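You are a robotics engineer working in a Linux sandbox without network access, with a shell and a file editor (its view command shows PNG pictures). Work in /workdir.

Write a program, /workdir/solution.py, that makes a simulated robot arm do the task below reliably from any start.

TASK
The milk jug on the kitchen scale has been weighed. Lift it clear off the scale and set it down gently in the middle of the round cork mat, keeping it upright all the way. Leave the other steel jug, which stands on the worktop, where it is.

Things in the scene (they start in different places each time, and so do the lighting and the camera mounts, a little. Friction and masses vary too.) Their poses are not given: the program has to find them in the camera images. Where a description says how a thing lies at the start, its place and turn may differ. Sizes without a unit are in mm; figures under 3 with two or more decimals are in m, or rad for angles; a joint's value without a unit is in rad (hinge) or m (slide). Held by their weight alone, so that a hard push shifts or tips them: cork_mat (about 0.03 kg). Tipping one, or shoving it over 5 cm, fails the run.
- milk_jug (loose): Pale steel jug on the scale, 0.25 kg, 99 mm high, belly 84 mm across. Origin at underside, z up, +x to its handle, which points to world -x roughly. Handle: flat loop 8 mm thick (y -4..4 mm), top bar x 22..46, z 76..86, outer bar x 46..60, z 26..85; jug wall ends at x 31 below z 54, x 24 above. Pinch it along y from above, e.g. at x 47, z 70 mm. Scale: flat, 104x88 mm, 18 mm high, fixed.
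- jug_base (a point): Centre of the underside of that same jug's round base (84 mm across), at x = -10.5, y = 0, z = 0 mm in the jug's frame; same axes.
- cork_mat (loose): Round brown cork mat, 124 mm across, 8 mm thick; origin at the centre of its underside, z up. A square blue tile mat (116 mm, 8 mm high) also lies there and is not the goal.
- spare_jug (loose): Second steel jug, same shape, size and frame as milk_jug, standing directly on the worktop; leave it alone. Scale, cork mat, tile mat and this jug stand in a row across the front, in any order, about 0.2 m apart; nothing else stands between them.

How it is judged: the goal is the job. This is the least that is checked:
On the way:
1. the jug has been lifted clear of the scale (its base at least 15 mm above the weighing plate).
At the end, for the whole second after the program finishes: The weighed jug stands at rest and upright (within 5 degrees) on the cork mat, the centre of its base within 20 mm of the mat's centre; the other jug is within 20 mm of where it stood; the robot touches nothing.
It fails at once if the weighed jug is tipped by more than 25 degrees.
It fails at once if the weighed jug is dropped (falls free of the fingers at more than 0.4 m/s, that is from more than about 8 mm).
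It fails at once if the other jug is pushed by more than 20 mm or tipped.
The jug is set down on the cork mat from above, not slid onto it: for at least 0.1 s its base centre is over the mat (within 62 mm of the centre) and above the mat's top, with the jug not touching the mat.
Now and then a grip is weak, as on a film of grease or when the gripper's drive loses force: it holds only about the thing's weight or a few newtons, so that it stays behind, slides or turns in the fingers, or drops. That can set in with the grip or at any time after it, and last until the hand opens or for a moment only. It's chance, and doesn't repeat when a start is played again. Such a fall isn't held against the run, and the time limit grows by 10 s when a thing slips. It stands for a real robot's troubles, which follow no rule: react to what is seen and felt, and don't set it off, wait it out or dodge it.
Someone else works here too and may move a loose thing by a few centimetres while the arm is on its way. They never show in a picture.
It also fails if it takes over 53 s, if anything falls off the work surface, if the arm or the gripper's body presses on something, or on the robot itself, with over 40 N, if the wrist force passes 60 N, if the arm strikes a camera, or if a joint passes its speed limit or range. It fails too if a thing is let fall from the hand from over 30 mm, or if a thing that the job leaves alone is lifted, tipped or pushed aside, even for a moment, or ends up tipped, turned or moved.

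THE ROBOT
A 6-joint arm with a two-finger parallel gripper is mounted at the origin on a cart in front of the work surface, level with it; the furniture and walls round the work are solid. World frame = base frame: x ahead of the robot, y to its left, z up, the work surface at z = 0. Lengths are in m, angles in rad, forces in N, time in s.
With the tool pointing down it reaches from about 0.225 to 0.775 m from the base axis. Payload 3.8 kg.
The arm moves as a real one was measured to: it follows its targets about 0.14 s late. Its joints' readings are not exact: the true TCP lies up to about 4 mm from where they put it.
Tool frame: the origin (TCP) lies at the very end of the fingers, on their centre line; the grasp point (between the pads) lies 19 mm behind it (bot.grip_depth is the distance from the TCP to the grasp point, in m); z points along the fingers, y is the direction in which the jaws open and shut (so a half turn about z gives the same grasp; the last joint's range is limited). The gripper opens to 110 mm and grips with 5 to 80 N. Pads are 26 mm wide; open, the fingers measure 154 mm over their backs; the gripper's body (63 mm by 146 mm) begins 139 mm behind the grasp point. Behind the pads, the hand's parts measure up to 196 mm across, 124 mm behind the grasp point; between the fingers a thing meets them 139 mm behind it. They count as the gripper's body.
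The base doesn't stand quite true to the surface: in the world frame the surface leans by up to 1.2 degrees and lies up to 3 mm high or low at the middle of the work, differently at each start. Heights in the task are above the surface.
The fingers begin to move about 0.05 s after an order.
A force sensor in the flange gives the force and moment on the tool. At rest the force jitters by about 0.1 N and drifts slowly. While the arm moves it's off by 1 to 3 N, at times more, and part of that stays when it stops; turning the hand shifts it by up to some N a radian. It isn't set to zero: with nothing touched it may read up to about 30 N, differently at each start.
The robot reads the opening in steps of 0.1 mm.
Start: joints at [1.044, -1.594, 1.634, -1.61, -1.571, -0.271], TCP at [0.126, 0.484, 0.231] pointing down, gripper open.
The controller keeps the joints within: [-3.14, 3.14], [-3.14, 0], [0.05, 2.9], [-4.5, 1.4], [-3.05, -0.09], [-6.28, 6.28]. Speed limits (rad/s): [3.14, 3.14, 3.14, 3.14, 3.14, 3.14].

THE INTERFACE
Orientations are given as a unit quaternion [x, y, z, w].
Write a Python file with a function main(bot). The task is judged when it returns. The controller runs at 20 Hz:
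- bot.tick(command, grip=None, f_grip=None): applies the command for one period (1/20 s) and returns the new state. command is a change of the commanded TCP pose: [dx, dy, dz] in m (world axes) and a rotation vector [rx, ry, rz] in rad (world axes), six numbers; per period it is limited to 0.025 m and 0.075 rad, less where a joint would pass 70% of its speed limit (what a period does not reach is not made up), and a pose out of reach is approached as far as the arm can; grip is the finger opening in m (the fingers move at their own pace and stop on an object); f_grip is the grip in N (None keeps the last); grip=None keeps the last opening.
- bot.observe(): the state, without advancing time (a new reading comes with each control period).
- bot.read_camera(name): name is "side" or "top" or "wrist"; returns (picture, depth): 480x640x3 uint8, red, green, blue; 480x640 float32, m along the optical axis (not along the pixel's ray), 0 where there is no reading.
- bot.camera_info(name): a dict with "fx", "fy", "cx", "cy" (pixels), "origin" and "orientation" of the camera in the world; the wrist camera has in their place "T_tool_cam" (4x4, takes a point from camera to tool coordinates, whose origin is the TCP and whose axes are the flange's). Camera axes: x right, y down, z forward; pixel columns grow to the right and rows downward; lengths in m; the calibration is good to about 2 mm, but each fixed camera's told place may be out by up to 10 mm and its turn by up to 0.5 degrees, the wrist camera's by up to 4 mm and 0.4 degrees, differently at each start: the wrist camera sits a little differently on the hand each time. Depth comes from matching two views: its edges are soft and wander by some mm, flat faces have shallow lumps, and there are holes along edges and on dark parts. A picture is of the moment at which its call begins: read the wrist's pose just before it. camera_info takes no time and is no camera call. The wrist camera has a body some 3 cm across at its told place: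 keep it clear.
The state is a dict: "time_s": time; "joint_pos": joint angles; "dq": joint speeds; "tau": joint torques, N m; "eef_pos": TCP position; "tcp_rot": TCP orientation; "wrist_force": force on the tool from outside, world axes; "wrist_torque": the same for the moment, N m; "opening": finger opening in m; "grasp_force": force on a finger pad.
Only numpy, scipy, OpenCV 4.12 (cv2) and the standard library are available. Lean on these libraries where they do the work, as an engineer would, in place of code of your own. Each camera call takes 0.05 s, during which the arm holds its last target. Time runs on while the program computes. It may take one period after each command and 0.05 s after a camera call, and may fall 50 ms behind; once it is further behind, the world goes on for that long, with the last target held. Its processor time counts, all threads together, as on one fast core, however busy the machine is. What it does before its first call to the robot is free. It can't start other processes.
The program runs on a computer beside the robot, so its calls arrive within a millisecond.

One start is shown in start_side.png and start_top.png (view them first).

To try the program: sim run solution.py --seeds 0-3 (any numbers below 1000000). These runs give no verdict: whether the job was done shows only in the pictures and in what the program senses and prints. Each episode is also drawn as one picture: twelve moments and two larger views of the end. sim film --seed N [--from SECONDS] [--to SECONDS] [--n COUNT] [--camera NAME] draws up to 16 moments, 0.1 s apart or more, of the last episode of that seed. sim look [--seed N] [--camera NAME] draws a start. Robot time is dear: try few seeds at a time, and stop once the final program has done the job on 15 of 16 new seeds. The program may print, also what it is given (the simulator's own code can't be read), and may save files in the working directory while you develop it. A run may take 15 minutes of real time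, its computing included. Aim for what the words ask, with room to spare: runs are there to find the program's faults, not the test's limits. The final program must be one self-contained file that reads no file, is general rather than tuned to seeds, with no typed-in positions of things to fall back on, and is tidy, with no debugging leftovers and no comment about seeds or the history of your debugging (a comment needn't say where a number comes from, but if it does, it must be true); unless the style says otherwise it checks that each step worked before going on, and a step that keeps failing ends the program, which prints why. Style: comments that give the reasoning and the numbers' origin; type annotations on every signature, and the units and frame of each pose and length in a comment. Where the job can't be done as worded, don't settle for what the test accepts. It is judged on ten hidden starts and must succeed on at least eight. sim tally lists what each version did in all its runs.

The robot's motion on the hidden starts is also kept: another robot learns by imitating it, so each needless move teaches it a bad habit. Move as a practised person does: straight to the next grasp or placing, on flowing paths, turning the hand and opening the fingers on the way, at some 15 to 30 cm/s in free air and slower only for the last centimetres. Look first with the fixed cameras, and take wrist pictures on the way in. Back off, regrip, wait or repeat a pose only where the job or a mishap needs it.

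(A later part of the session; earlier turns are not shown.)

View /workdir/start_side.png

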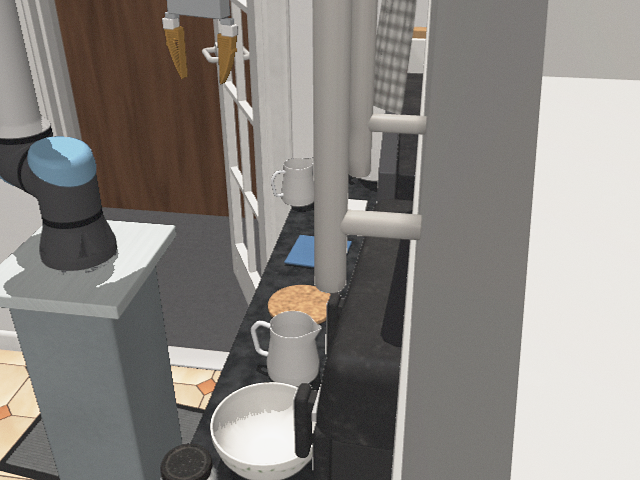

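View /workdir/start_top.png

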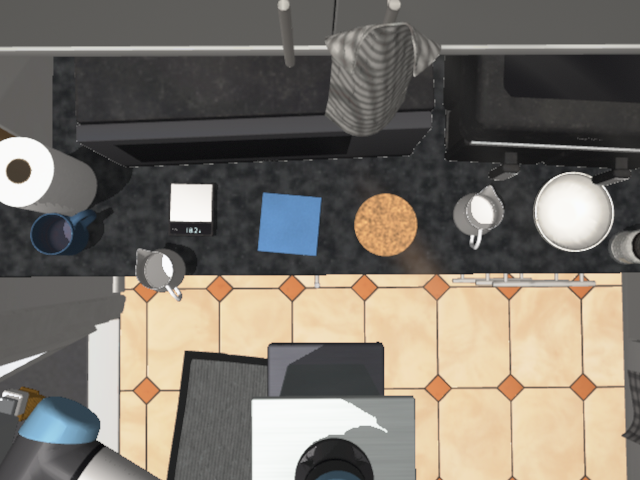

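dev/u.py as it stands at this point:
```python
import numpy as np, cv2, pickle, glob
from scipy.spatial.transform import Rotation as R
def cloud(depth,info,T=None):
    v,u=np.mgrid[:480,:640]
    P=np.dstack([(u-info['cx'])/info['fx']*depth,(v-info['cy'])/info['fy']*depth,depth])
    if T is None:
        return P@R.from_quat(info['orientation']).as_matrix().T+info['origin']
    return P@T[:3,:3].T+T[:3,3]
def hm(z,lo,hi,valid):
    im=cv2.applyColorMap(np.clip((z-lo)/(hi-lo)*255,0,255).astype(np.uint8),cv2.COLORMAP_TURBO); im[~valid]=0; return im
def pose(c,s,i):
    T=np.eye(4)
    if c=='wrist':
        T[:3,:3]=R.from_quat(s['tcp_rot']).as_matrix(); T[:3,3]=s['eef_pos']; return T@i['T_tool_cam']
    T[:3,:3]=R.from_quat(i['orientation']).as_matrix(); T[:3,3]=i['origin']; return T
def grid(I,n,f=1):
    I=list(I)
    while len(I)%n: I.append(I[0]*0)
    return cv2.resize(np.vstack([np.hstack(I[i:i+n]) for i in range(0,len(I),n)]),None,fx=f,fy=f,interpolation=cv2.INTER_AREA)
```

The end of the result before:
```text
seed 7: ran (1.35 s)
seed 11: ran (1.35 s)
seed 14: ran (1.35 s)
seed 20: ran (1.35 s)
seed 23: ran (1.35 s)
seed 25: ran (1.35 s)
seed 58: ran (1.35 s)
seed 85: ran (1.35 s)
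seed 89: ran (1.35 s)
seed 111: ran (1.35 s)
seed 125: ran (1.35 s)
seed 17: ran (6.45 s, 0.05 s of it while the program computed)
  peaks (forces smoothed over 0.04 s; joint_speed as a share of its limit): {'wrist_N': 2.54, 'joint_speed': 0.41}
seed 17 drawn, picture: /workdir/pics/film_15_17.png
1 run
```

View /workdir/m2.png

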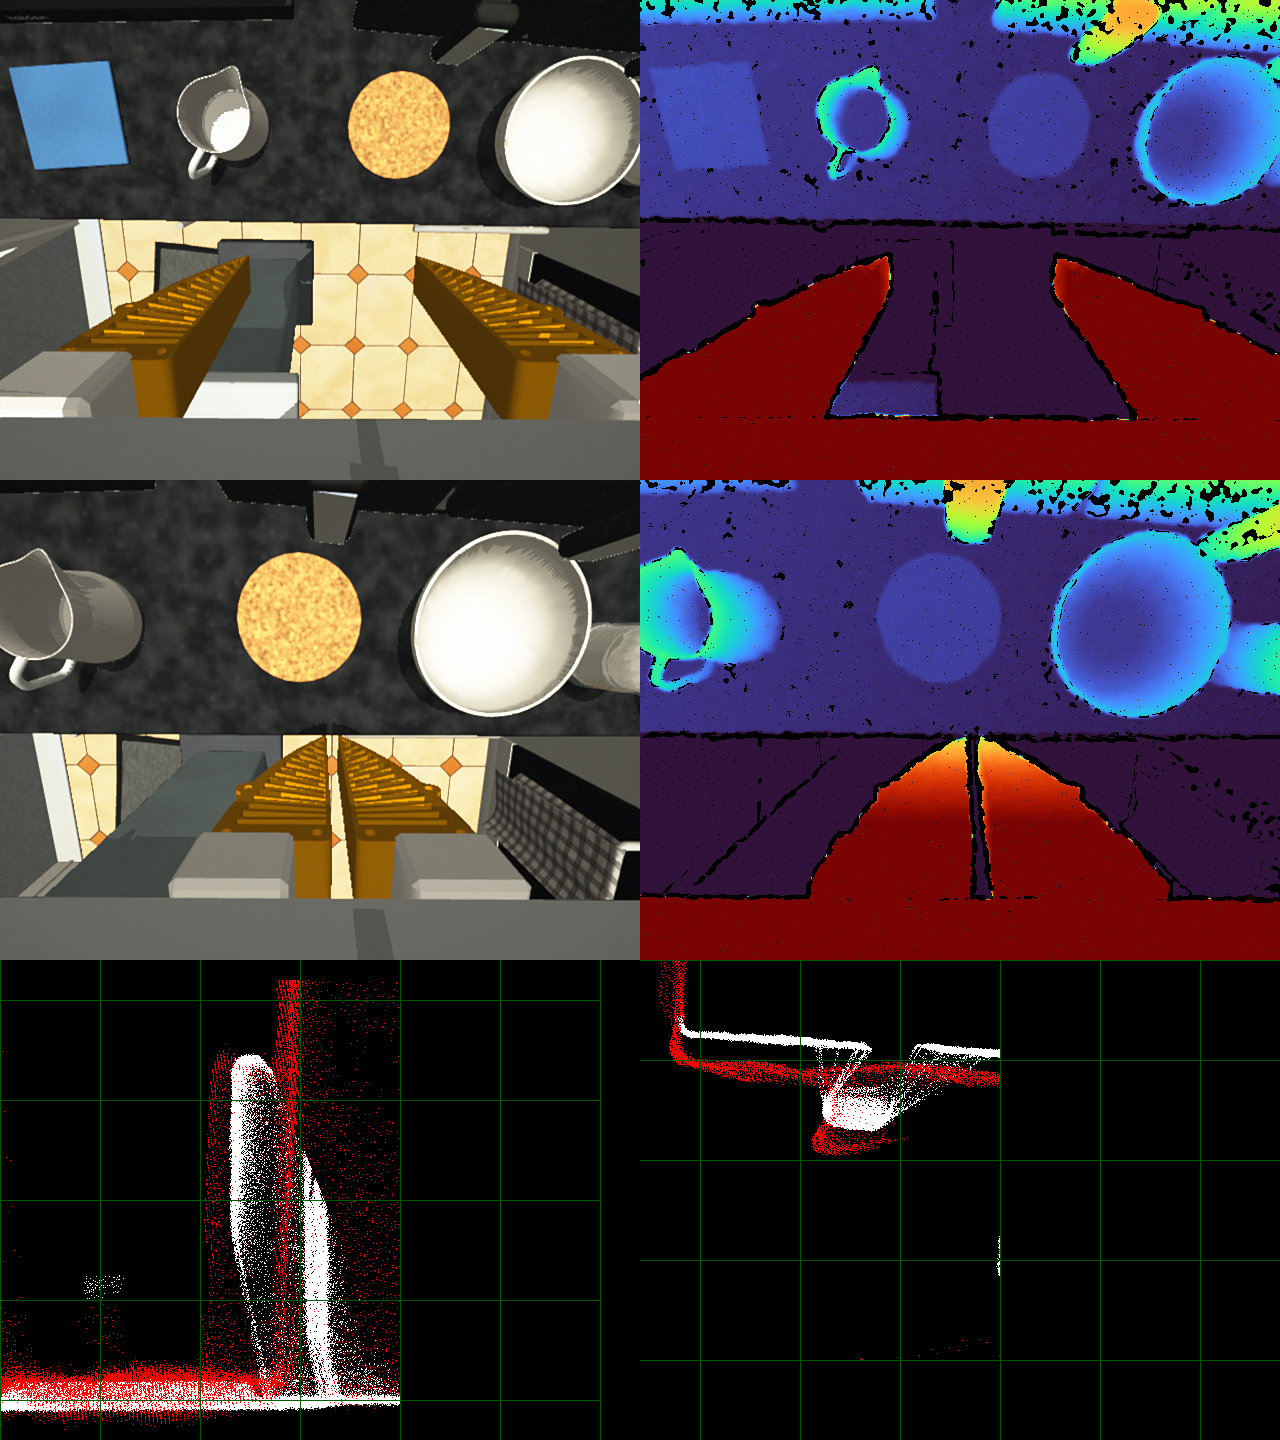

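```bash
cd /workdir; cat > solution.py <<'E'
"""Move the weighed milk jug from the kitchen scale to the middle of the cork mat.

The top camera lays out the scene. The wrist camera, which rides right above the jug when
the handle is pinched, refines it on the way in, watches the jug for slip during the carry
and checks the result on the way out.

Units are m, rad, s and N. Poses are in the world frame unless a comment says otherwise; a
"height" is measured from the worktop. The jug frame used here has its origin at the centre
of the base's underside (the task's jug_base), z up and +x to the handle, so its x is the
task's jug x plus 10.5 mm. A "heading" is the angle of a frame's +x about world z, in
0..2 pi, so that a handle facing the robot (pi) is far from the wrap.
"""
from __future__ import annotations

from collections import deque
from dataclasses import dataclass
from itertools import product
from typing import Any, Callable

import cv2
import numpy as np
from scipy.optimize import least_squares
from scipy.spatial import cKDTree
from scipy.spatial.transform import Rotation

Array = np.ndarray
UP = np.array([0.0, 0.0, 1.0])

# Sizes from the task, m.
JUG_HEIGHT = 0.099
JUG_RADIUS = 0.042
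HANDLE_REACH = 0.0705  # from the jug's axis
SCALE_HEIGHT = 0.018
MAT_RADIUS = 0.062
MAT_HEIGHT = 0.008

# Shape of the jug as measured with the wrist camera, m, jug frame.
WALL_Z = (0.0, 0.020, 0.030, 0.050, 0.060, 0.070, 0.080, 0.090)
WALL_RADIUS = (0.0405, 0.0405, 0.0393, 0.0365, 0.0350, 0.0340, 0.0335, 0.0335)
FLOOR_Z = 0.002
SPOUT_REACH = 0.052

# Pinch point, m, jug frame: the task's suggestion moved 2 mm outwards, which leaves 5 mm
# between the edge of the 26 mm pads and the belly.
PINCH = np.array([0.0595, 0.0, 0.070])
PRE_OPENING = 0.045  # m: 18 mm to spare on each side of the 8 mm handle
HELD_OPENING = (0.004, 0.013)  # m: openings that mean the handle is between the pads
GRIP_FORCE = 70.0  # N: the jug hangs 6 cm off the pinch, held level by pad friction alone
MAX_GRIP_FORCE = 80.0  # N

HOVER = 0.075  # m above the grasp: the fingertips are then 27 mm above the jug
CARRY_HEIGHT = 0.050  # m, of the base: twice the 15 mm asked for above the scale's plate
OVER_SPARE_HEIGHT = JUG_HEIGHT + 0.028  # m, of the base
SPARE_STANDOFF = 0.135  # m between axes: belly, handle and 2 cm of air
CLEARANCE = 0.020  # m wanted to the appliances, the bowl and the like

# TCP speeds, m/s. The catch-up step after a picture must stay under 25 mm per period.
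FAST, BRISK, SLOW, TOUCH = 0.27, 0.16, 0.06, 0.02
TURN_RATE = 0.8  # rad/s
PERIOD = 0.05  # s
BUMP_FORCE = 20.0  # N: well above the sensor's error in motion, half the 40 N limit
TOUCH_FORCE = 3.0  # N: a little over the jug's 2.5 N weight
MAX_ATTEMPTS = 4


class Failure(Exception):
    """The job cannot go on; the message says why."""


# ---------------------------------------------------------------------------- geometry

@dataclass
class Pose:
    """A frame in its parent frame (the world unless said otherwise); pos in m."""
    pos: Array
    rot: Rotation

    def __mul__(self, other: Pose) -> Pose:
        return Pose(self.pos + self.rot.apply(other.pos), self.rot * other.rot)

    def inv(self) -> Pose:
        return Pose(-self.rot.inv().apply(self.pos), self.rot.inv())

    @property
    def heading(self) -> float:
        x_axis = self.rot.apply([1.0, 0.0, 0.0])
        return float(np.arctan2(x_axis[1], x_axis[0]) % (2 * np.pi))

    @property
    def tilt(self) -> float:
        """Angle between this frame's z and its parent's, rad."""
        return float(np.arccos(np.clip(self.rot.apply(UP)[2], -1.0, 1.0)))


def flat_distance(a: Array, b: Array) -> float:
    """Horizontal distance, m, between two world points."""
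    return float(np.linalg.norm(a[:2] - b[:2]))


@dataclass
class Worktop:
    """The plane z = coef . (x, y, 1), m, world frame."""
    coef: Array

    def z(self, point: Array) -> Array:
        return point[..., 0] * self.coef[0] + point[..., 1] * self.coef[1] + self.coef[2]

    def height(self, point: Array) -> Array:
        return point[..., 2] - self.z(point)

    def upright(self, xy: Array, height: float, heading: float) -> Pose:
        """World pose of a jug square to the worktop, its base `height` m above it."""
        lean = Rotation.from_rotvec([self.coef[1], -self.coef[0], 0.0])
        return Pose(np.r_[xy[:2], self.z(xy) + height], lean * Rotation.from_euler("z", heading))


# -------------------------------------------------------------------------- perception

def camera_pose(info: dict, tcp: Pose) -> Pose:
    """World pose of a camera; `tcp` (world) matters only for the wrist camera."""
    if "T_tool_cam" in info:
        mount = np.asarray(info["T_tool_cam"])
        return tcp * Pose(mount[:3, 3], Rotation.from_matrix(mount[:3, :3]))
    return Pose(np.asarray(info["origin"]), Rotation.from_quat(info["orientation"]))


class View:
    """One picture as world points (m), with heights above the worktop seen in it."""

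    def __init__(self, picture: Array, depth: Array, info: dict, tcp: Pose) -> None:
        self.tcp = tcp
        self.camera = camera_pose(info, tcp)
        rows, cols = depth.shape
        rays = np.ones((rows, cols, 3), np.float32)
        rays[..., 0] = (np.arange(cols) - info["cx"]) / info["fx"]
        rays[..., 1] = ((np.arange(rows) - info["cy"]) / info["fy"])[:, None]
        self.rays = cv2.transform(rays, self.camera.rot.as_matrix())
        self.points = self.rays * depth[..., None] + self.camera.pos.astype(np.float32)
        self.valid = depth > 0
        hue, saturation, value = cv2.split(cv2.cvtColor(picture, cv2.COLOR_RGB2HSV))
        # The worktop is nearly black, steel is grey to white, cork is orange-brown.
        self.dark = value < 75
        self.pale = self.valid & ~self.dark & (saturation < 60)
        self.brown = self.valid & (hue > 5) & (hue < 28) & (saturation > 75) & (value > 45)
        self.worktop = self._fit_worktop()
        self.height = self.worktop.height(self.points)

    def _fit_worktop(self) -> Worktop:
        """Fit the dark points near z = 0, which takes out the base's and camera's lean."""
        points = self.points[::5, ::5][(self.valid & self.dark)[::5, ::5]].astype(float)
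        design = np.c_[points[:, :2], np.ones(len(points))]
        coef = np.zeros(3)
        for band in (0.035, 0.015, 0.008, 0.005):
            near = np.abs(points[:, 2] - design @ coef) < band
            if near.sum() < 100:
                break
            coef = np.linalg.lstsq(design[near], points[near, 2], rcond=None)[0]
        return Worktop(coef.astype(np.float32))

    def on_level(self, rows: Array, cols: Array, height: float) -> Array:
        """World points where pixel rays meet a level `height` m above the worktop.

        Colour edges are sharp where depth edges are soft, so outlines are placed this way.
        """
        rays = self.rays[rows, cols].astype(float)
        fall = rays[:, 2] - rays[:, :2] @ self.worktop.coef[:2]
        reach = (height - self.worktop.height(self.camera.pos)) / fall
        return self.camera.pos + rays * reach[:, None]


def find_jugs(view: View) -> list[Pose]:
    """Rough world poses of the standing jugs, best first: pale, hollow, jug-sized rings."""
    cell = 0.003  # m
    raised = view.pale & (view.height > 0.036) & (view.height < 0.135)
    xy = view.points[raised][:, :2]
    xy = xy[np.linalg.norm(xy, axis=1) < 0.85]  # nothing farther out can be reached
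    if len(xy) < 50:
        return []
    corner = xy.min(axis=0) - 0.03
    cells = ((xy - corner) / cell).astype(int)
    grid = np.zeros(cells.max(axis=0) + 11, np.float32)
    grid[cells[:, 0], cells[:, 1]] = 1.0
    grid = cv2.dilate(grid, np.ones((3, 3), np.uint8))
    radius = np.hypot(*np.mgrid[-20:21, -20:21]) * cell
    ring = (radius > 0.032) & (radius < 0.041)
    empty = (radius < 0.020) | ((radius > 0.053) & (radius < 0.060))
    score = cv2.filter2D(grid, -1, (ring / ring.sum() - empty / empty.sum()).astype(np.float32),
                         borderType=cv2.BORDER_CONSTANT)
    low = view.pale & (np.abs(view.height - 0.015) < 0.03)
    low_points, low_heights = view.points[low], view.height[low]
    jugs = []
    for _ in range(4):
        _, best, _, (col, row) = cv2.minMaxLoc(score)
        if best < 0.35:
            break
        cv2.circle(score, (col, row), int(2 * JUG_RADIUS / cell), 0.0, -1)
        centre = corner + (np.array([row, col]) + 0.5) * cell
        floor = low_heights[np.linalg.norm(low_points[:, :2] - centre, axis=1) < 0.028]
        if len(floor) < 20:
            continue
        # Blur only ever raises the floor's edge, so its lower readings are the true ones.
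        base = float(np.percentile(floor, 25)) - FLOOR_Z
        heading = handle_heading(view, centre, base)
        if heading is not None:
            jugs.append(view.worktop.upright(centre, base, heading))
    return jugs


def handle_heading(view: View, centre: Array, base: float) -> float | None:
    """Heading of the handle of the jug at `centre` (world xy) with base height `base`, m."""
    near = np.abs(view.points[..., 0] - centre[0]) < 0.09
    near &= np.abs(view.points[..., 1] - centre[1]) < 0.09
    rows, cols = np.nonzero(near & view.pale & (view.height > base + 0.025))
    offset = view.points[rows, cols, :2] - centre
    radius = np.linalg.norm(offset, axis=1)
    # Only the handle reaches past the spout, and it is on the robot's side.
    offset = offset[(radius > SPOUT_REACH) & (radius < HANDLE_REACH + 0.008)
                    & (offset[:, 0] < 0.015)]
    if len(offset) < 3:
        return None
    return float(np.median(np.arctan2(offset[:, 1], offset[:, 0]) % (2 * np.pi)))


def jug_misfit(points: Array) -> Array:
    """Signed distance, m, of jug-frame points to the wall, the floor or the handle's plane."""
    x, y, z = points.T
    radius = np.hypot(x, y)
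    wall = radius - np.interp(z, WALL_Z, WALL_RADIUS)
    floor = z - FLOOR_Z
    body = np.where(np.abs(floor) < np.abs(wall), floor, wall)
    # The handle's 8 mm thickness is no misfit, hence its smaller weight.
    return np.where((x > 0.045) & (np.abs(y) < 0.015), 0.5 * y, body)


def fit_jug(view: View, guess: Pose) -> Pose | None:
    """World pose (all six degrees of freedom) of the jug near `guess`, or None if no fit."""
    seen = view.points[::2, ::2][view.pale[::2, ::2]].astype(float)
    seen = seen[np.abs(seen - guess.pos).max(axis=1) < 0.13]
    pose, misfit = guess, np.empty(0)
    for scale in (0.004, 0.0015):  # m: a wide catch first, then a fine fit
        local = pose.rot.inv().apply(seen - pose.pos)
        x, y, z = local.T
        radius = np.hypot(x, y)
        body = (radius < JUG_RADIUS + 0.008) & (z > -0.02) & (z < JUG_HEIGHT + 0.005)
        body &= (z > 0.015) | (radius < 0.032)  # leaves out the scale's plate
        body &= (z < 0.068) | (x > -0.02)  # leaves out the spout, which is not modelled
        handle = (x > 0.045) & (x < HANDLE_REACH + 0.01) & (np.abs(y) < 0.015)
        handle &= (z > 0.04) & (z < JUG_HEIGHT)
        if body.sum() < 150:
            return None
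        local = np.vstack([local[body][::1 + body.sum() // 700], local[handle]])

        def residual(move: Array) -> Array:
            moved = (local - move[:3]) @ cv2.Rodrigues(move[3:])[0]
            # The faint pull towards no move pins the heading when the handle is hidden.
            return np.r_[jug_misfit(moved), 0.005 * move[3:]]

        fit = least_squares(residual, np.zeros(6), loss="cauchy", f_scale=scale, max_nfev=10,
                            x_scale=[1, 1, 1, 20, 20, 20], ftol=1e-3)
        pose, misfit = pose * Pose(fit.x[:3], Rotation.from_rotvec(fit.x[3:])), fit.fun
    return pose if np.mean(np.abs(misfit) < 0.003) > 0.6 else None


def find_mat(view: View) -> Array | None:
    """World position, m, of the centre of the cork mat's top, or None if too little shows."""
    cork = (view.brown & (np.abs(view.height - MAT_HEIGHT) < 0.015)).astype(np.uint8)
    cork = cv2.morphologyEx(cork, cv2.MORPH_OPEN, np.ones((3, 3), np.uint8))
    outlines = cv2.findContours(cork, cv2.RETR_EXTERNAL, cv2.CHAIN_APPROX_NONE)[0]
    if not outlines:
        return None
    outlines = sorted(outlines, key=cv2.contourArea, reverse=True)[:4]
    pieces = [view.on_level(o[:, 0, 1], o[:, 0, 0], MAT_HEIGHT)[:, :2] for o in outlines]
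    edge = np.vstack(pieces)
    edge = edge[np.linalg.norm(edge - pieces[0].mean(axis=0), axis=1) < 2 * MAT_RADIUS]
    # Edges made by the jug in front are concave, so the hull keeps only the mat's own rim.
    rim = cv2.convexHull(edge.astype(np.float32))[:, 0].astype(float)
    if len(rim) < 8:
        return None
    fit = least_squares(lambda centre: np.linalg.norm(rim - centre, axis=1) - MAT_RADIUS,
                        rim.mean(axis=0), loss="cauchy", f_scale=0.002, max_nfev=30)
    offset = edge - fit.x
    on_rim = np.abs(np.linalg.norm(offset, axis=1) - MAT_RADIUS) < 0.004
    sectors = np.floor(np.arctan2(offset[on_rim, 1], offset[on_rim, 0]) / np.radians(10))
    if len(np.unique(sectors)) < 16 or np.mean(np.abs(fit.fun) < 0.004) < 0.8:
        return None
    return np.r_[fit.x, view.worktop.z(fit.x) + MAT_HEIGHT]


def find_empty_scale(view: View) -> Array | None:
    """World xy, m, of the bare scale: a pale plate 18 mm high with dark all round it."""
    plate = (view.pale & (np.abs(view.height - SCALE_HEIGHT) < 0.013)).astype(np.uint8)
    plate = cv2.morphologyEx(plate, cv2.MORPH_OPEN, np.ones((3, 3), np.uint8))
    for outline in cv2.findContours(plate, cv2.RETR_EXTERNAL, cv2.CHAIN_APPROX_NONE)[0]:
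        edge = view.on_level(outline[:, 0, 1], outline[:, 0, 0], SCALE_HEIGHT)
        centre, sides, _ = cv2.minAreaRect(edge[:, :2].astype(np.float32))
        if min(sides) < 0.06 or max(sides) > 0.11:
            continue
        surround = cv2.drawContours(np.zeros_like(plate), [outline], 0, 1, 9) > plate
        if view.dark[surround].mean() > 0.6:
            return np.array(centre)
    return None


def choose_jug(view: View, jugs: list[Pose], mat: Array) -> tuple[Pose, Pose]:
    """Tell the weighed jug from the spare one; returns their world poses in that order."""
    scale = find_empty_scale(view)
    if scale is None:
        spare, jug = sorted(jugs, key=lambda j: view.worktop.height(j.pos))
        if view.worktop.height(jug.pos) - view.worktop.height(spare.pos) < SCALE_HEIGHT / 3:
            raise Failure("neither jug stands higher than the other, and no scale is in sight")
        return jug, spare

    def doubt(pair: tuple[Pose, Pose]) -> float:
        # A jug taken off the scale stands next to it; the spare one keeps its place in the
        # row, handle to the front. Each term is divided by its rough spread.
        jug, spare = pair
        return (flat_distance(jug.pos, scale) / 0.015
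                + ((spare.pos[0] - (scale[0] + mat[0]) / 2) / 0.04) ** 2
                + ((spare.heading - np.pi) / 0.45) ** 2)

    jug, spare = min([(jugs[0], jugs[1]), (jugs[1], jugs[0])], key=doubt)
    print(f"The scale is empty: taking the jug {flat_distance(jug.pos, scale):.2f} m from it"
          " to be the weighed one.")
    return jug, spare


class Clutter:
    """The tall things round the row (appliances, bowl, paper roll), from the top camera."""

    # Circles (x, y, radius; m, jug frame) that cover jug and fingers, and above them the hand.
    LOW = np.array([[0.0, 0.0, JUG_RADIUS], [0.012 - SPOUT_REACH, 0.0, 0.012],
                    [PINCH[0], 0.0, 0.03]])
    HIGH = np.array([[PINCH[0], y, 0.04] for y in (-0.06, 0.0, 0.06)])

    def __init__(self, view: View, jugs: list[Pose]) -> None:
        tall = (view.valid & (view.height > 0.045) & (view.height < 0.6))[::2, ::2]
        points, heights = view.points[::2, ::2][tall], view.height[::2, ::2][tall]
        # Points nearer the base than the arm can work, or under its hand, are the robot.
        keep = points[:, 0] > view.tcp.pos[0] + 0.22
        for jug in jugs:
            near = np.linalg.norm(points[:, :2] - jug.pos[:2], axis=1) < HANDLE_REACH + 0.015
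            keep &= ~near | (heights > JUG_HEIGHT + SCALE_HEIGHT + 0.01)
        # The hand's wide parts begin about 0.19 m above the jug's base.
        self.layers = [(cKDTree(points[keep & (heights > floor), :2]), circles)
                       for floor, circles in ((0.0, self.LOW), (0.18, self.HIGH))]
        self.offset = np.zeros(2)  # m: wrist camera's world xy minus the top camera's

    def shortfall(self, xy: Array, heading: Array) -> Array:
        """How far, m, a held jug at each world xy and heading falls short of CLEARANCE."""
        place = (xy - self.offset) @ [1.0, 1.0j]
        gaps = []
        for tree, circles in self.layers:
            centres = place[..., None] + np.exp(1j * heading)[..., None] * (circles[:, :2] @ [1, 1j])
            reach = tree.query(np.stack([centres.real, centres.imag], axis=-1),
                               distance_upper_bound=JUG_RADIUS + CLEARANCE)[0]
            gaps.append((reach - circles[:, 2]).min(axis=-1))
        return np.maximum(CLEARANCE - np.minimum(*gaps), 0.0)

    def detour(self, start: Pose, goal: Array) -> tuple[float, float, float]:
        """The least detour that clears the clutter between a jug pose and a goal (world).

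        Returns how far to draw the jug towards the robot at the start and at the goal (m)
        and the heading to end with. All of it is nothing when the straight way is free.
        """
        pulls = (0.0, 0.02, 0.04)
        options = np.array(list(product(pulls, pulls, np.radians([0, -20, 20, -40, 40]))))
        pull_start, pull_goal, turn = options.T[..., None]
        along = np.linspace(0.0, 1.0, 12)
        xy = start.pos[:2] + along[:, None] * (goal[:2] - start.pos[:2])
        xy = xy - (pull_start * (1 - along) + pull_goal * along)[..., None] * [1.0, 0.0]
        on_the_way = self.shortfall(xy, start.heading + turn * along).max(axis=1)
        at_the_end = self.shortfall(goal[:2], start.heading + options[:, 2])
        effort = options[:, 0] + options[:, 1] + 0.06 * np.abs(options[:, 2])
        best = options[np.argmin(effort + 8.0 * (on_the_way + at_the_end))]
        return best[0], best[1], start.heading + best[2]


# ------------------------------------------------------------------------------ motion

Route = list[tuple[Pose, float]]  # world TCP poses, each with the speed (m/s) of the leg to it


class Arm:
    """Smooth TCP motion along routes that may change at any moment.

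    A lead pose runs along the route's straight legs, and the command is the lead's weighted
    mean over the last 0.45 s. That rounds corners, ramps the speed and blends in corrections.
    """

    STEP = PERIOD / 2  # s between samples of the lead
    WEIGHTS = np.convolve(np.ones(12) / 12, np.ones(7) / 7)

    def __init__(self, bot: Any) -> None:
        self.bot = bot
        self.state = bot.observe()
        self.command = self.tcp
        self.opening: float | None = None  # m
        self.force: float | None = None  # N
        self.halt(self.command)

    @property
    def tcp(self) -> Pose:
        return Pose(np.array(self.state["eef_pos"]), Rotation.from_quat(self.state["tcp_rot"]))

    @property
    def time(self) -> float:
        return self.state["time_s"]

    def halt(self, pose: Pose) -> None:
        """Drop the route and the motion under way, and make `pose` (world TCP) the target."""
        self.lead = pose
        self.trail = deque([pose] * len(self.WEIGHTS), maxlen=len(self.WEIGHTS))
        self.start([])

    def start(self, route: Route) -> None:
        """Begin a route from wherever the lead is. `self.route` may be revised on the way."""
        self.route, self.leg, self.rest, self.clock = route, 0, 0.0, self.time

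    @property
    def arrived(self) -> bool:
        """The command has all but reached the route's end."""
        return self.rest >= 0.8 * len(self.WEIGHTS) * self.STEP

    def _advance_lead(self) -> None:
        left = self.STEP
        while self.route and left > 0.0:
            goal, speed = self.route[min(self.leg, len(self.route) - 1)]
            move, turn = goal.pos - self.lead.pos, (goal.rot * self.lead.rot.inv()).as_rotvec()
            need = max(np.linalg.norm(move) / speed, np.linalg.norm(turn) / TURN_RATE)
            if need > left:
                self.lead = Pose(self.lead.pos + move * left / need,
                                 Rotation.from_rotvec(turn * left / need) * self.lead.rot)
                break
            self.lead, left = goal, left - need
            if self.leg == len(self.route):
                break
            self.leg += 1
        if self.leg == len(self.route):
            self.rest += self.STEP
        self.trail.append(self.lead)

    def tick(self, picture_next: bool = False) -> None:
        """One control period. The target stands still during a picture, so the step before
        one runs half a period ahead and the step after it makes up the other half."""
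        self.state = self.bot.observe()
        until = self.time + PERIOD + (self.STEP if picture_next else 0.0)
        self.clock = max(self.clock, until - 2 * PERIOD)
        while self.clock < until - self.STEP / 2:
            self._advance_lead()
            self.clock += self.STEP
        pos = self.WEIGHTS @ np.array([p.pos for p in self.trail])
        rot = Rotation.concatenate([p.rot for p in self.trail]).mean(self.WEIGHTS)
        move, turn = pos - self.command.pos, (rot * self.command.rot.inv()).as_rotvec()
        # Stay inside the controller's limits, so that self.command is what it really holds.
        share = 1.0 / max(1.0, np.linalg.norm(move) / 0.0245, np.linalg.norm(turn) / 0.07)
        move, turn = move * share, turn * share
        self.command = Pose(self.command.pos + move, Rotation.from_rotvec(turn) * self.command.rot)
        self.state = self.bot.tick(np.r_[move, turn], self.opening, self.force)

    def wait(self, done: Callable[[], bool], limit: float) -> None:
        """Keep ticking until `done`, for at most `limit` s."""
        end = self.time + limit
        while not done() and self.time < end:
            self.tick()

    def look(self, camera: str) -> View:
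        self.state = self.bot.observe()
        tcp = self.tcp
        return View(*self.bot.read_camera(camera), self.bot.camera_info(camera), tcp)

    def sees(self, point: Array) -> bool:
        """Whether a world point is well inside the wrist picture and clear of the fingers."""
        info = self.bot.camera_info("wrist")
        camera = camera_pose(info, self.tcp)
        x, y, z = camera.rot.inv().apply(point - camera.pos)
        col, row = info["cx"] + info["fx"] * x / z, info["cy"] + info["fy"] * y / z
        return z > 0 and 90 < col < 550 and 50 < row < 270


def raised(pose: Pose, rise: float) -> Pose:
    """A world pose moved up by `rise` m."""
    return Pose(pose.pos + rise * UP, pose.rot)


# ----------------------------------------------------------------------------- the job

class Job:
    """What is known about the scene (world poses, m), and the steps that act on it."""

    def __init__(self, bot: Any) -> None:
        self.arm = Arm(bot)
        # The TCP in the jug frame at the pinch: fingers down, jaws across the handle.
        self.grasp = Pose(PINCH - bot.grip_depth * UP, Rotation.from_euler("x", np.pi))
        self.hold = self.grasp  # the same, as it really is while the jug is held
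        self.survey()

    def survey(self) -> None:
        """Lay out the scene with the top camera."""
        for _ in range(3):
            view = self.arm.look("top")
            jugs, mat = find_jugs(view)[:2], find_mat(view)
            if len(jugs) == 2 and mat is not None:
                break
        else:
            raise Failure(f"the top camera shows {len(jugs)} of 2 jugs"
                          f" and {'no' if mat is None else 'the'} cork mat")
        self.worktop, self.mat = view.worktop, mat
        self.jug, self.spare = choose_jug(view, jugs, mat)
        self.clutter = Clutter(view, jugs)
        self.first_place = self.jug.pos

    def update(self, view: View, held: bool = False) -> bool:
        """Refine the scene from a wrist picture; True if the weighed jug was measured."""
        mat = find_mat(view)
        if mat is not None:
            self.mat = mat
        guesses = [view.tcp * self.hold.inv()] if held else []
        if held and not self.arm.sees(self.spare.pos):
            others = []
        else:
            others = find_jugs(view)
        for seen in others:
            if flat_distance(seen.pos, self.spare.pos) < min(
                    0.08, flat_distance(seen.pos, (guesses[0] if held else self.jug).pos)):
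                self.spare = seen
            elif not held:
                guesses.append(seen)
        if not guesses:
            return False
        jug = fit_jug(view, min(guesses, key=lambda g: flat_distance(g.pos, self.jug.pos)))
        if jug is None:
            return False
        self.jug = jug
        if not held:
            self.worktop = view.worktop
        return True

    def check_bump(self, baseline: Array) -> None:
        """Ease off and stop if the wrist force (N, world) has jumped from `baseline`."""
        push = self.arm.state["wrist_force"] - baseline
        size = np.linalg.norm(push)
        if size > BUMP_FORCE:
            tcp = self.arm.tcp
            self.arm.halt(Pose(tcp.pos + 0.005 * push / size, tcp.rot))
            self.arm.wait(lambda: self.arm.arrived, 1.0)
            raise Failure(f"the hand ran into something with {size:.0f} N")

    def pinch_pose(self) -> Pose:
        """World TCP pose for pinching the handle of the standing jug."""
        height = float(self.worktop.height(self.jug.pos))
        return self.worktop.upright(self.jug.pos, height, self.jug.heading) * self.grasp

    def reach(self) -> bool:
        """Bring the open fingers round the handle, steering by wrist pictures on the way."""
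        arm = self.arm

        def route() -> Route:
            pinch = self.pinch_pose()
            return [(raised(pinch, HOVER), FAST), (raised(pinch, 0.02), BRISK), (pinch, SLOW)]

        arm.opening = PRE_OPENING
        arm.start(route())
        baseline, next_picture, last_seen = arm.state["wrist_force"], 0.0, -np.inf
        while not arm.arrived:
            picture = arm.time >= next_picture and arm.sees(self.jug.pos)
            arm.tick(picture)
            self.check_bump(baseline)
            if not picture:
                continue
            before = self.pinch_pose()
            if self.update(arm.look("wrist")):
                # A jump this late means that someone moved the jug: come in afresh.
                if arm.leg > 0 and flat_distance(before.pos, self.pinch_pose().pos) > 0.015:
                    return False
                last_seen, arm.route = arm.time, route()
            next_picture = arm.time + 0.2
            if arm.leg > 0 and arm.time - last_seen > 0.7:
                return False
        return (arm.time - last_seen < 0.7
                and np.linalg.norm(arm.command.pos - self.pinch_pose().pos) < 0.004)

    def pinch(self) -> bool:
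        """Close on the handle and note how the jug sits in the hand."""
        arm = self.arm
        arm.opening, arm.force = 0.0, GRIP_FORCE
        arm.wait(lambda: arm.state["opening"] < HELD_OPENING[1], 1.5)
        arm.wait(lambda: arm.state["grasp_force"] > 0.8 * GRIP_FORCE, 0.4)
        self.hold = self.jug.inv() * arm.tcp
        view = arm.look("wrist")
        if not (self.holding() and self.update(view, held=True)):
            return False
        self.hold = self.jug.inv() * view.tcp
        return True

    def holding(self) -> bool:
        return HELD_OPENING[0] < self.arm.state["opening"] < HELD_OPENING[1]

    def carry_route(self, start: Pose, detour: tuple[float, float, float]) -> Route:
        """From the jug's `start` (world) to just above the mat, as low as is safe."""
        pull_start, pull_goal, end_heading = detour
        a, b = start.pos[:2] - [pull_start, 0.0], self.mat[:2] - [pull_goal, 0.0]
        length = max(flat_distance(a, b), 1e-3)

        def via(share: float, height: float) -> Pose:
            heading = start.heading + share * (end_heading - start.heading)
            return self.worktop.upright(a + share * (b - a), height, heading)

        jugs = [(raised(start, 0.015), SLOW), (via(0.0, CARRY_HEIGHT), BRISK)]
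        # The worktop is too narrow to go round the spare jug, so go over it if it is in the way.
        along = float((self.spare.pos[:2] - a) @ (b - a)) / length
        aside = flat_distance(self.spare.pos, a + (b - a) * along / length)
        over = 0.0 < along < length and aside < SPARE_STANDOFF
        for distance in (along - SPARE_STANDOFF, along + SPARE_STANDOFF):
            share = float(np.clip(distance / length, 0.0, 1.0))
            jugs.append((via(share, OVER_SPARE_HEIGHT), FAST) if over else jugs[-1])
        jugs.append((via(1.0, CARRY_HEIGHT), FAST))
        down = Pose(self.mat, via(1.0, 0.0).rot)
        jugs.append((raised(down, 0.015), BRISK))
        return [(jug * self.hold, speed) for jug, speed in jugs] + self.landing(down)

    def landing(self, spot: Pose) -> Route:
        """The last legs on to `spot` (world jug pose); they aim low, to be ended by touch."""
        return [(raised(spot, 0.005) * self.hold, SLOW), (raised(spot, -0.005) * self.hold, TOUCH)]

    def carry(self) -> None:
        """Lift the jug, carry it to the mat and set it down; put it back if it slips early."""
        arm = self.arm
        start, first_hold = self.jug, self.hold
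        detour, planned_for = self.clutter.detour(start, self.mat), self.mat
        putting_back = False
        arm.start(self.carry_route(start, detour))
        baseline, next_picture = arm.state["wrist_force"], arm.time + 0.3
        lifts: deque[float] = deque(maxlen=8)  # N, world z force over the last periods
        while not arm.arrived:
            landing = arm.leg >= len(arm.route) - 1
            picture = arm.time >= next_picture and not landing
            arm.tick(picture)
            self.check_bump(baseline)
            if not self.holding():
                print("The jug has slid out of the fingers.")
                arm.halt(arm.command)
                return
            lifts.append(arm.state["wrist_force"][2])
            if landing and lifts[-1] - np.median(lifts) > TOUCH_FORCE:
                arm.halt(arm.tcp)
                return
            if not picture:
                continue
            view = arm.look("wrist")
            leaving = flat_distance(self.jug.pos, start.pos) < 0.02
            next_picture = arm.time + (0.1 if leaving else 0.2)
            if self.update(view, held=True):
                self.hold = self.jug.inv() * view.tcp
            slip = first_hold * self.hold.inv()
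            if slip.tilt > np.radians(5) or np.linalg.norm(slip.pos) > 0.006:
                if arm.force < MAX_GRIP_FORCE:
                    print(f"The jug slips in the fingers (turned {np.degrees(slip.tilt):.0f} deg).")
                    arm.force = MAX_GRIP_FORCE
                    # So near its start, the safest place for the jug is where it came from.
                    putting_back = leaving
                    if putting_back:
                        arm.halt(arm.tcp)
            if flat_distance(self.mat, planned_for) > 0.02:
                detour, planned_for = self.clutter.detour(start, self.mat), self.mat
            arm.route = self.landing(start) if putting_back else self.carry_route(start, detour)

    def let_go(self) -> None:
        """Open the fingers and draw them up clear of the jug."""
        arm = self.arm
        arm.opening = PRE_OPENING
        arm.wait(lambda: arm.state["opening"] > 0.025, 1.0)
        if arm.state["opening"] <= 0.025:
            raise Failure("the fingers do not open")
        tcp = arm.command
        clear = max(self.pinch_pose().pos[2] + HOVER - tcp.pos[2], 0.0)
        arm.start([(raised(tcp, clear), BRISK)])
        arm.wait(lambda: arm.arrived, 3.0)

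    def inspect(self) -> bool:
        """Look down at the released jug; True if it stands in the middle of the mat."""
        for _ in range(3):
            if self.update(self.arm.look("wrist")):
                break
        else:
            raise Failure("the jug is not to be seen standing below the hand")
        if self.jug.tilt > np.radians(20):
            raise Failure("the jug has tipped over")
        off_centre = flat_distance(self.jug.pos, self.mat)
        print(f"The jug stands {1000 * off_centre:.0f} mm from the mat's centre,"
              f" tilted {np.degrees(self.jug.tilt):.1f} deg.")
        return off_centre < 0.012 and self.jug.tilt < np.radians(4)

    def run(self) -> None:
        for attempt in range(MAX_ATTEMPTS):
            if not self.reach():
                print("The handle is not where the fingers were going.")
            elif not self.pinch():
                print("The fingers did not close on the handle.")
            else:
                # The jug seen by both cameras gives the top camera's error, which is under
                # 2 cm; a larger difference means that the jug was moved.
                if attempt == 0 and flat_distance(self.jug.pos, self.first_place) < 0.02:
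                    self.clutter.offset = (self.jug.pos - self.first_place)[:2]
                self.carry()
            self.let_go()
            if self.inspect():
                return
        raise Failure(f"the jug is not on the mat after {MAX_ATTEMPTS} attempts")


def main(bot: Any) -> None:
    try:
        Job(bot).run()
        print("Done.")
    except Failure as failure:
        print(f"Stopped: {failure}.")
E
cat > dev/off.py <<'E'
import sys,time; sys.path[:0]=['dev','.']
from u import *
import solution as S
def mk(c,s,pd,i): return S.View(*pd,i,S.Pose(s['eef_pos'],R.from_quat(s['tcp_rot'])))
def fmt(v,j): return 'None' if j is None else '(%.4f %.4f h%.4f hd%.1f t%.1f)'%(j.pos[0],j.pos[1],v.worktop.height(j.pos),np.degrees(j.heading)-180,np.degrees(j.tilt))
def px(v,i,p):
    x,y,z=v.camera.rot.inv().apply(p-v.camera.pos); return int(i['cx']+i['fx']*x/z),int(i['cy']+i['fy']*y/z)
if __name__=='__main__':
  I=[]
  for f in sorted(glob.glob('dev/top_*')+glob.glob('dev/fly*')+glob.glob('dev/log*')):
    o=pickle.load(open(f,'rb')); r=(o['pics'] if isinstance(o,dict) else o)[0]; t=time.process_time(); v=mk(*r); J=S.find_jugs(v); m=S.find_mat(v); t=time.process_time()-t
    print(f,[fmt(v,j) for j in J],None if m is None else m.round(3),S.find_empty_scale(v),round(t,3))
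    im=r[2][0][...,::-1].copy()
    try:
        a,b=S.choose_jug(v,J[:2],m); t=time.process_time(); C=S.Clutter(v,J[:2]); print('   detour',np.round(np.array(C.detour(a,m))-[0,0,a.heading],2),round(time.process_time()-t,3))
        for j,c in((a,(0,255,0)),(b,(0,0,255))):
            cv2.line(im,px(v,r[3],j.pos+j.rot.apply([0,0,.085])),px(v,r[3],j.pos+j.rot.apply([.07,0,.085])),c,2)
        cv2.circle(im,px(v,r[3],m),3,(255,0,0),-1)
    except Exception as e: print('  ERR',repr(e))
    cv2.putText(im,f,(5,150),0,.5,(0,255,255)); I.append(im[130:320])
  cv2.imwrite('m.png',grid(I,3))
E
export OMP_NUM_THREADS=1 OPENBLAS_NUM_THREADS=1; python3 dev/off.py; python3 -c "
import sys; sys.path[:0]=['dev']
from off import *
for f in sorted(glob.glob('dev/fly*')):
  for r in pickle.load(open(f,'rb')):
    if r[0]!='wrist': continue
    T=[time.process_time()]; v=mk(*r); T+=[time.process_time()]; J=S.find_jugs(v); T+=[time.process_time()]; m=S.find_mat(v); T+=[time.process_time()]; F=[S.fit_jug(v,j) for j in J]; T+=[time.process_time()]
    print(r[1]['eef_pos'].round(2),[fmt(v,j) for j in J],[fmt(v,j) for j in F],None if m is None else m.round(4),np.diff(T).round(3))
"
```

View /workdir/m.png

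```text
dev/fly_1799223143719267585.pkl ['(0.5332 -0.0077 h-0.0034 hd10.4 t1.0)', '(0.5272 0.1273 h-0.0024 hd13.2 t1.0)'] [ 0.494 -0.301  0.004] [ 0.51235175 -0.12673265] 0.047
The scale is empty: taking the jug 0.12 m from it to be the weighed one.
   detour [0. 0. 0.] 0.017
dev/fly_1799223558612509075.pkl ['(0.5153 0.3741 h0.0172 hd6.5 t1.3)', '(0.5033 -0.0789 h0.0005 hd-30.5 t1.3)', '(0.4583 -0.4719 h0.0111 hd-63.2 t1.3)'] [ 0.501 -0.273  0.009] None 0.045
   detour [0.   0.02 0.  ] 0.018
dev/top_11.pkl ['(0.5155 0.3131 h-0.0020 hd16.2 t0.8)', '(0.5185 -0.2749 h0.0181 hd-25.1 t0.8)'] [0.478 0.065 0.009] None 0.032
   detour [0.04 0.   0.  ] 0.014
dev/top_111.pkl ['(0.5100 0.1075 h-0.0030 hd29.9 t0.7)'] [ 0.515  0.378 -0.009] [ 0.48533273 -0.20773605] 0.027
  ERR IndexError('list index out of range')
dev/top_125.pkl ['(0.4643 -0.1311 h0.0007 hd-35.8 t0.8)', '(0.5273 0.1149 h-0.0001 hd-24.8 t0.8)'] [0.492 0.304 0.016] [ 0.49364179 -0.00825662] 0.025
The scale is empty: taking the jug 0.13 m from it to be the weighed one.
   detour [0. 0. 0.] 0.012
dev/top_14.pkl ['(0.5221 0.3304 h-0.0042 hd-2.7 t0.8)', '(0.4291 0.0604 h-0.0004 hd64.8 t0.8)', '(0.4801 -0.4826 h0.0066 hd-66.8 t0.8)'] [ 0.483 -0.189  0.013] [ 0.53167009 -0.0155022 ] 0.027
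The scale is empty: taking the jug 0.13 m from it to be the weighed one.
   detour [0. 0. 0.] 0.013
dev/top_20.pkl ['(0.4767 0.2541 h-0.0010 hd7.3 t1.0)', '(0.5127 0.1101 h-0.0046 hd15.1 t1.0)'] [ 0.509 -0.08   0.016] [0.47279942 0.36803979] 0.028
The scale is empty: taking the jug 0.11 m from it to be the weighed one.
   detour [0. 0. 0.] 0.012
dev/top_23.pkl ['(0.5031 -0.2395 h0.0146 hd-11.8 t1.1)', '(0.5271 -0.0775 h-0.0020 hd-10.9 t1.1)'] [0.483 0.296 0.007] None 0.023
   detour [0. 0. 0.] 0.012
dev/top_25.pkl ['(0.4953 -0.0244 h0.0142 hd-31.1 t1.2)', '(0.5073 0.1106 h-0.0021 hd6.5 t1.2)'] [ 0.479  0.328 -0.006] None 0.024
   detour [0. 0. 0.] 0.013
dev/top_58.pkl ['(0.5120 -0.1275 h-0.0025 hd-26.5 t0.7)', '(0.5210 0.1215 h-0.0031 hd2.8 t0.7)', '(0.5450 -0.5655 h0.0157 hd-8.3 t0.7)'] [0.515 0.319 0.002] [ 0.50983888 -0.00849612] 0.028
The scale is empty: taking the jug 0.12 m from it to be the weighed one.
   detour [0. 0. 0.] 0.012
dev/top_7.pkl ['(0.5140 0.3158 h-0.0003 hd4.2 t1.6)', '(0.5440 -0.2272 h0.0188 hd-39.8 t1.6)', '(0.5380 -0.5542 h0.0231 hd15.8 t1.6)'] [ 0.522 -0.054  0.007] None 0.026
   detour [0. 0. 0.] 0.012
dev/top_85.pkl ['(0.5119 -0.2811 h-0.0020 hd-16.0 t0.9)', '(0.4759 -0.5181 h0.0111 hd-27.8 t0.9)'] [ 0.502 -0.05  -0.001] [0.503838   0.11772278] 0.026
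The scale is empty: taking the jug 0.40 m from it to be the weighed one.
   detour [0.02 0.   0.  ] 0.011
dev/top_89.pkl ['(0.5374 0.3094 h-0.0002 hd-17.0 t0.8)', '(0.4834 -0.3866 h0.0181 hd-65.8 t0.8)', '(0.4894 -0.5576 h0.0089 hd14.7 t0.8)'] [ 0.502 -0.098  0.004] None 0.028
   detour [0. 0. 0.] 0.012
[0.13 0.48 0.23] [] [] None [0.014 0.009 0.001 0.   ]
[0.14 0.45 0.23] [] [] None [0.01  0.004 0.001 0.   ]
[0.17 0.41 0.23] [] [] None [0.009 0.004 0.001 0.   ]
[0.21 0.35 0.23] [] [] None [0.008 0.004 0.001 0.   ]
[0.25 0.28 0.23] [] [] None [0.008 0.005 0.001 0.   ]
[0.3  0.21 0.22] ['(0.5132 0.1087 h-0.0008 hd2.8 t0.8)', '(0.5192 -0.0143 h0.0205 hd9.0 t0.8)'] ['(0.5080 0.1165 h0.0001 hd9.1 t1.1)', '(0.5195 -0.0120 h-0.0012 hd9.4 t1.0)'] None [0.008 0.012 0.001 0.021]
[0.34 0.14 0.22] ['(0.5164 0.1148 h-0.0010 hd6.2 t0.8)', '(0.5254 -0.0202 h-0.0005 hd2.0 t0.8)'] ['(0.5088 0.1174 h-0.0002 hd7.6 t1.8)', '(0.5197 -0.0111 h-0.0004 hd9.4 t0.7)'] None [0.007 0.012 0.004 0.018]
[0.37 0.08 0.22] ['(0.5141 0.1155 h-0.0009 hd7.6 t0.8)', '(0.5231 -0.0195 h-0.0006 hd1.6 t0.8)'] ['(0.5093 0.1171 h-0.0002 hd8.0 t1.2)', '(0.5205 -0.0098 h0.0001 hd9.1 t1.5)'] [ 0.4788 -0.2977  0.0041] [0.007 0.01  0.003 0.017]
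[0.4  0.03 0.22] ['(0.5145 0.1187 h-0.0007 hd10.2 t0.8)', '(0.5235 -0.0133 h-0.0008 hd6.6 t0.8)'] ['(0.5101 0.1161 h-0.0001 hd8.9 t0.3)', '(0.5211 -0.0101 h-0.0002 hd9.0 t1.0)'] [ 0.4803 -0.2989  0.0041] [0.009 0.01  0.003 0.013]
[0.42 0.   0.22] ['(0.5254 -0.0119 h-0.0009 hd6.1 t0.8)', '(0.5134 0.1201 h-0.0008 hd11.1 t0.8)'] ['(0.5211 -0.0087 h-0.0003 hd8.1 t1.7)', '(0.5101 0.1172 h-0.0002 hd8.3 t0.5)'] [ 0.4809 -0.2996  0.0042] [0.008 0.012 0.003 0.014]
[0.42 0.   0.22] ['(0.5232 -0.0108 h-0.0009 hd7.5 t0.8)', '(0.5112 0.1212 h-0.0009 hd11.6 t0.8)'] ['(0.5206 -0.0092 h-0.0003 hd8.7 t1.2)', '(0.5098 0.1172 h-0.0001 hd8.4 t0.6)'] [ 0.4809 -0.2991  0.0041] [0.008 0.015 0.003 0.014]
[ 0.43 -0.    0.19] ['(0.5226 -0.0103 h-0.0008 hd0.1 t0.8)', '(0.5136 0.1217 h-0.0009 hd12.7 t0.8)'] ['(0.5209 -0.0086 h-0.0002 hd8.3 t1.5)', '(0.5103 0.1171 h-0.0002 hd8.6 t0.7)'] [ 0.481  -0.2986  0.0038] [0.008 0.013 0.003 0.014]
[ 0.43 -0.    0.17] ['(0.5240 -0.0100 h-0.0009 hd0.1 t0.8)', '(0.5150 0.1250 h-0.0008 hd14.9 t0.8)'] ['(0.5213 -0.0084 h-0.0002 hd8.7 t1.4)', '(0.5112 0.1177 h-0.0002 hd7.8 t0.8)'] [ 0.4812 -0.297   0.0039] [0.008 0.013 0.004 0.016]
[0.44 0.   0.14] ['(0.5235 -0.0084 h-0.0009 hd-1.3 t0.8)', '(0.5115 0.1236 h-0.0007 hd47.4 t0.8)'] ['(0.5211 -0.0088 h-0.0002 hd9.0 t1.2)', '(0.5115 0.1176 h-0.0002 hd47.4 t1.1)'] [ 0.4812 -0.2966  0.0039] [0.008 0.012 0.004 0.016]
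[ 0.44 -0.    0.14] ['(0.5203 -0.0097 h-0.0008 hd0.1 t0.8)', '(0.5143 0.1253 h-0.0006 hd17.9 t0.8)'] ['(0.5216 -0.0090 h-0.0002 hd9.0 t1.1)', '(0.5116 0.1175 h0.0000 hd8.4 t1.0)'] [ 0.4812 -0.2968  0.0039] [0.007 0.013 0.003 0.018]
[0.18 0.34 0.23] [] [] None [0.011 0.005 0.001 0.   ]
[0.31 0.02 0.22] ['(0.5164 -0.0882 h-0.0008 hd-31.9 t0.9)'] ['(0.5111 -0.0809 h0.0002 hd-30.4 t1.6)'] [ 0.5097 -0.2776  0.0063] [0.009 0.01  0.003 0.009]
[ 0.4  -0.19  0.22] ['(0.5209 -0.0786 h-0.0006 hd-23.3 t0.8)'] ['(0.5139 -0.0826 h0.0004 hd-29.3 t0.0)'] [ 0.5142 -0.2803  0.0062] [0.007 0.009 0.003 0.01 ]
[ 0.4  -0.21  0.22] ['(0.5188 -0.0768 h-0.0006 hd-22.3 t0.8)'] ['(0.5144 -0.0825 h0.0002 hd-29.4 t0.5)'] [ 0.5142 -0.2803  0.0062] [0.008 0.009 0.003 0.008]
[ 0.41 -0.23  0.19] ['(0.5196 -0.0763 h-0.0007 hd-23.3 t0.8)'] ['(0.5144 -0.0827 h0.0002 hd-30.4 t0.1)'] [ 0.5146 -0.2802  0.0063] [0.008 0.009 0.003 0.008]
[ 0.41 -0.27  0.17] ['(0.5219 -0.0765 h-0.0005 hd-22.1 t0.8)', '(0.5309 -0.5535 h0.0227 hd-0.2 t0.8)'] ['(0.5153 -0.0822 h0.0003 hd-29.5 t0.4)', 'None'] [ 0.515  -0.2803  0.0064] [0.009 0.012 0.003 0.017]
[ 0.42 -0.3   0.14] ['(0.5189 -0.0800 h0.0077 hd-26.1 t0.8)', '(0.5309 -0.5510 h0.0159 hd2.4 t0.8)'] ['(0.5162 -0.0816 h0.0006 hd-29.7 t1.1)', 'None'] [ 0.5154 -0.2803  0.0064] [0.008 0.013 0.004 0.017]
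[ 0.42 -0.31  0.14] ['(0.5197 -0.0799 h0.0119 hd-25.5 t0.8)', '(0.5317 -0.5539 h0.0137 hd-0.3 t0.8)'] ['(0.5160 -0.0817 h0.0006 hd-29.2 t1.1)', 'None'] [ 0.5155 -0.2803  0.0065] [0.008 0.013 0.003 0.021]
```

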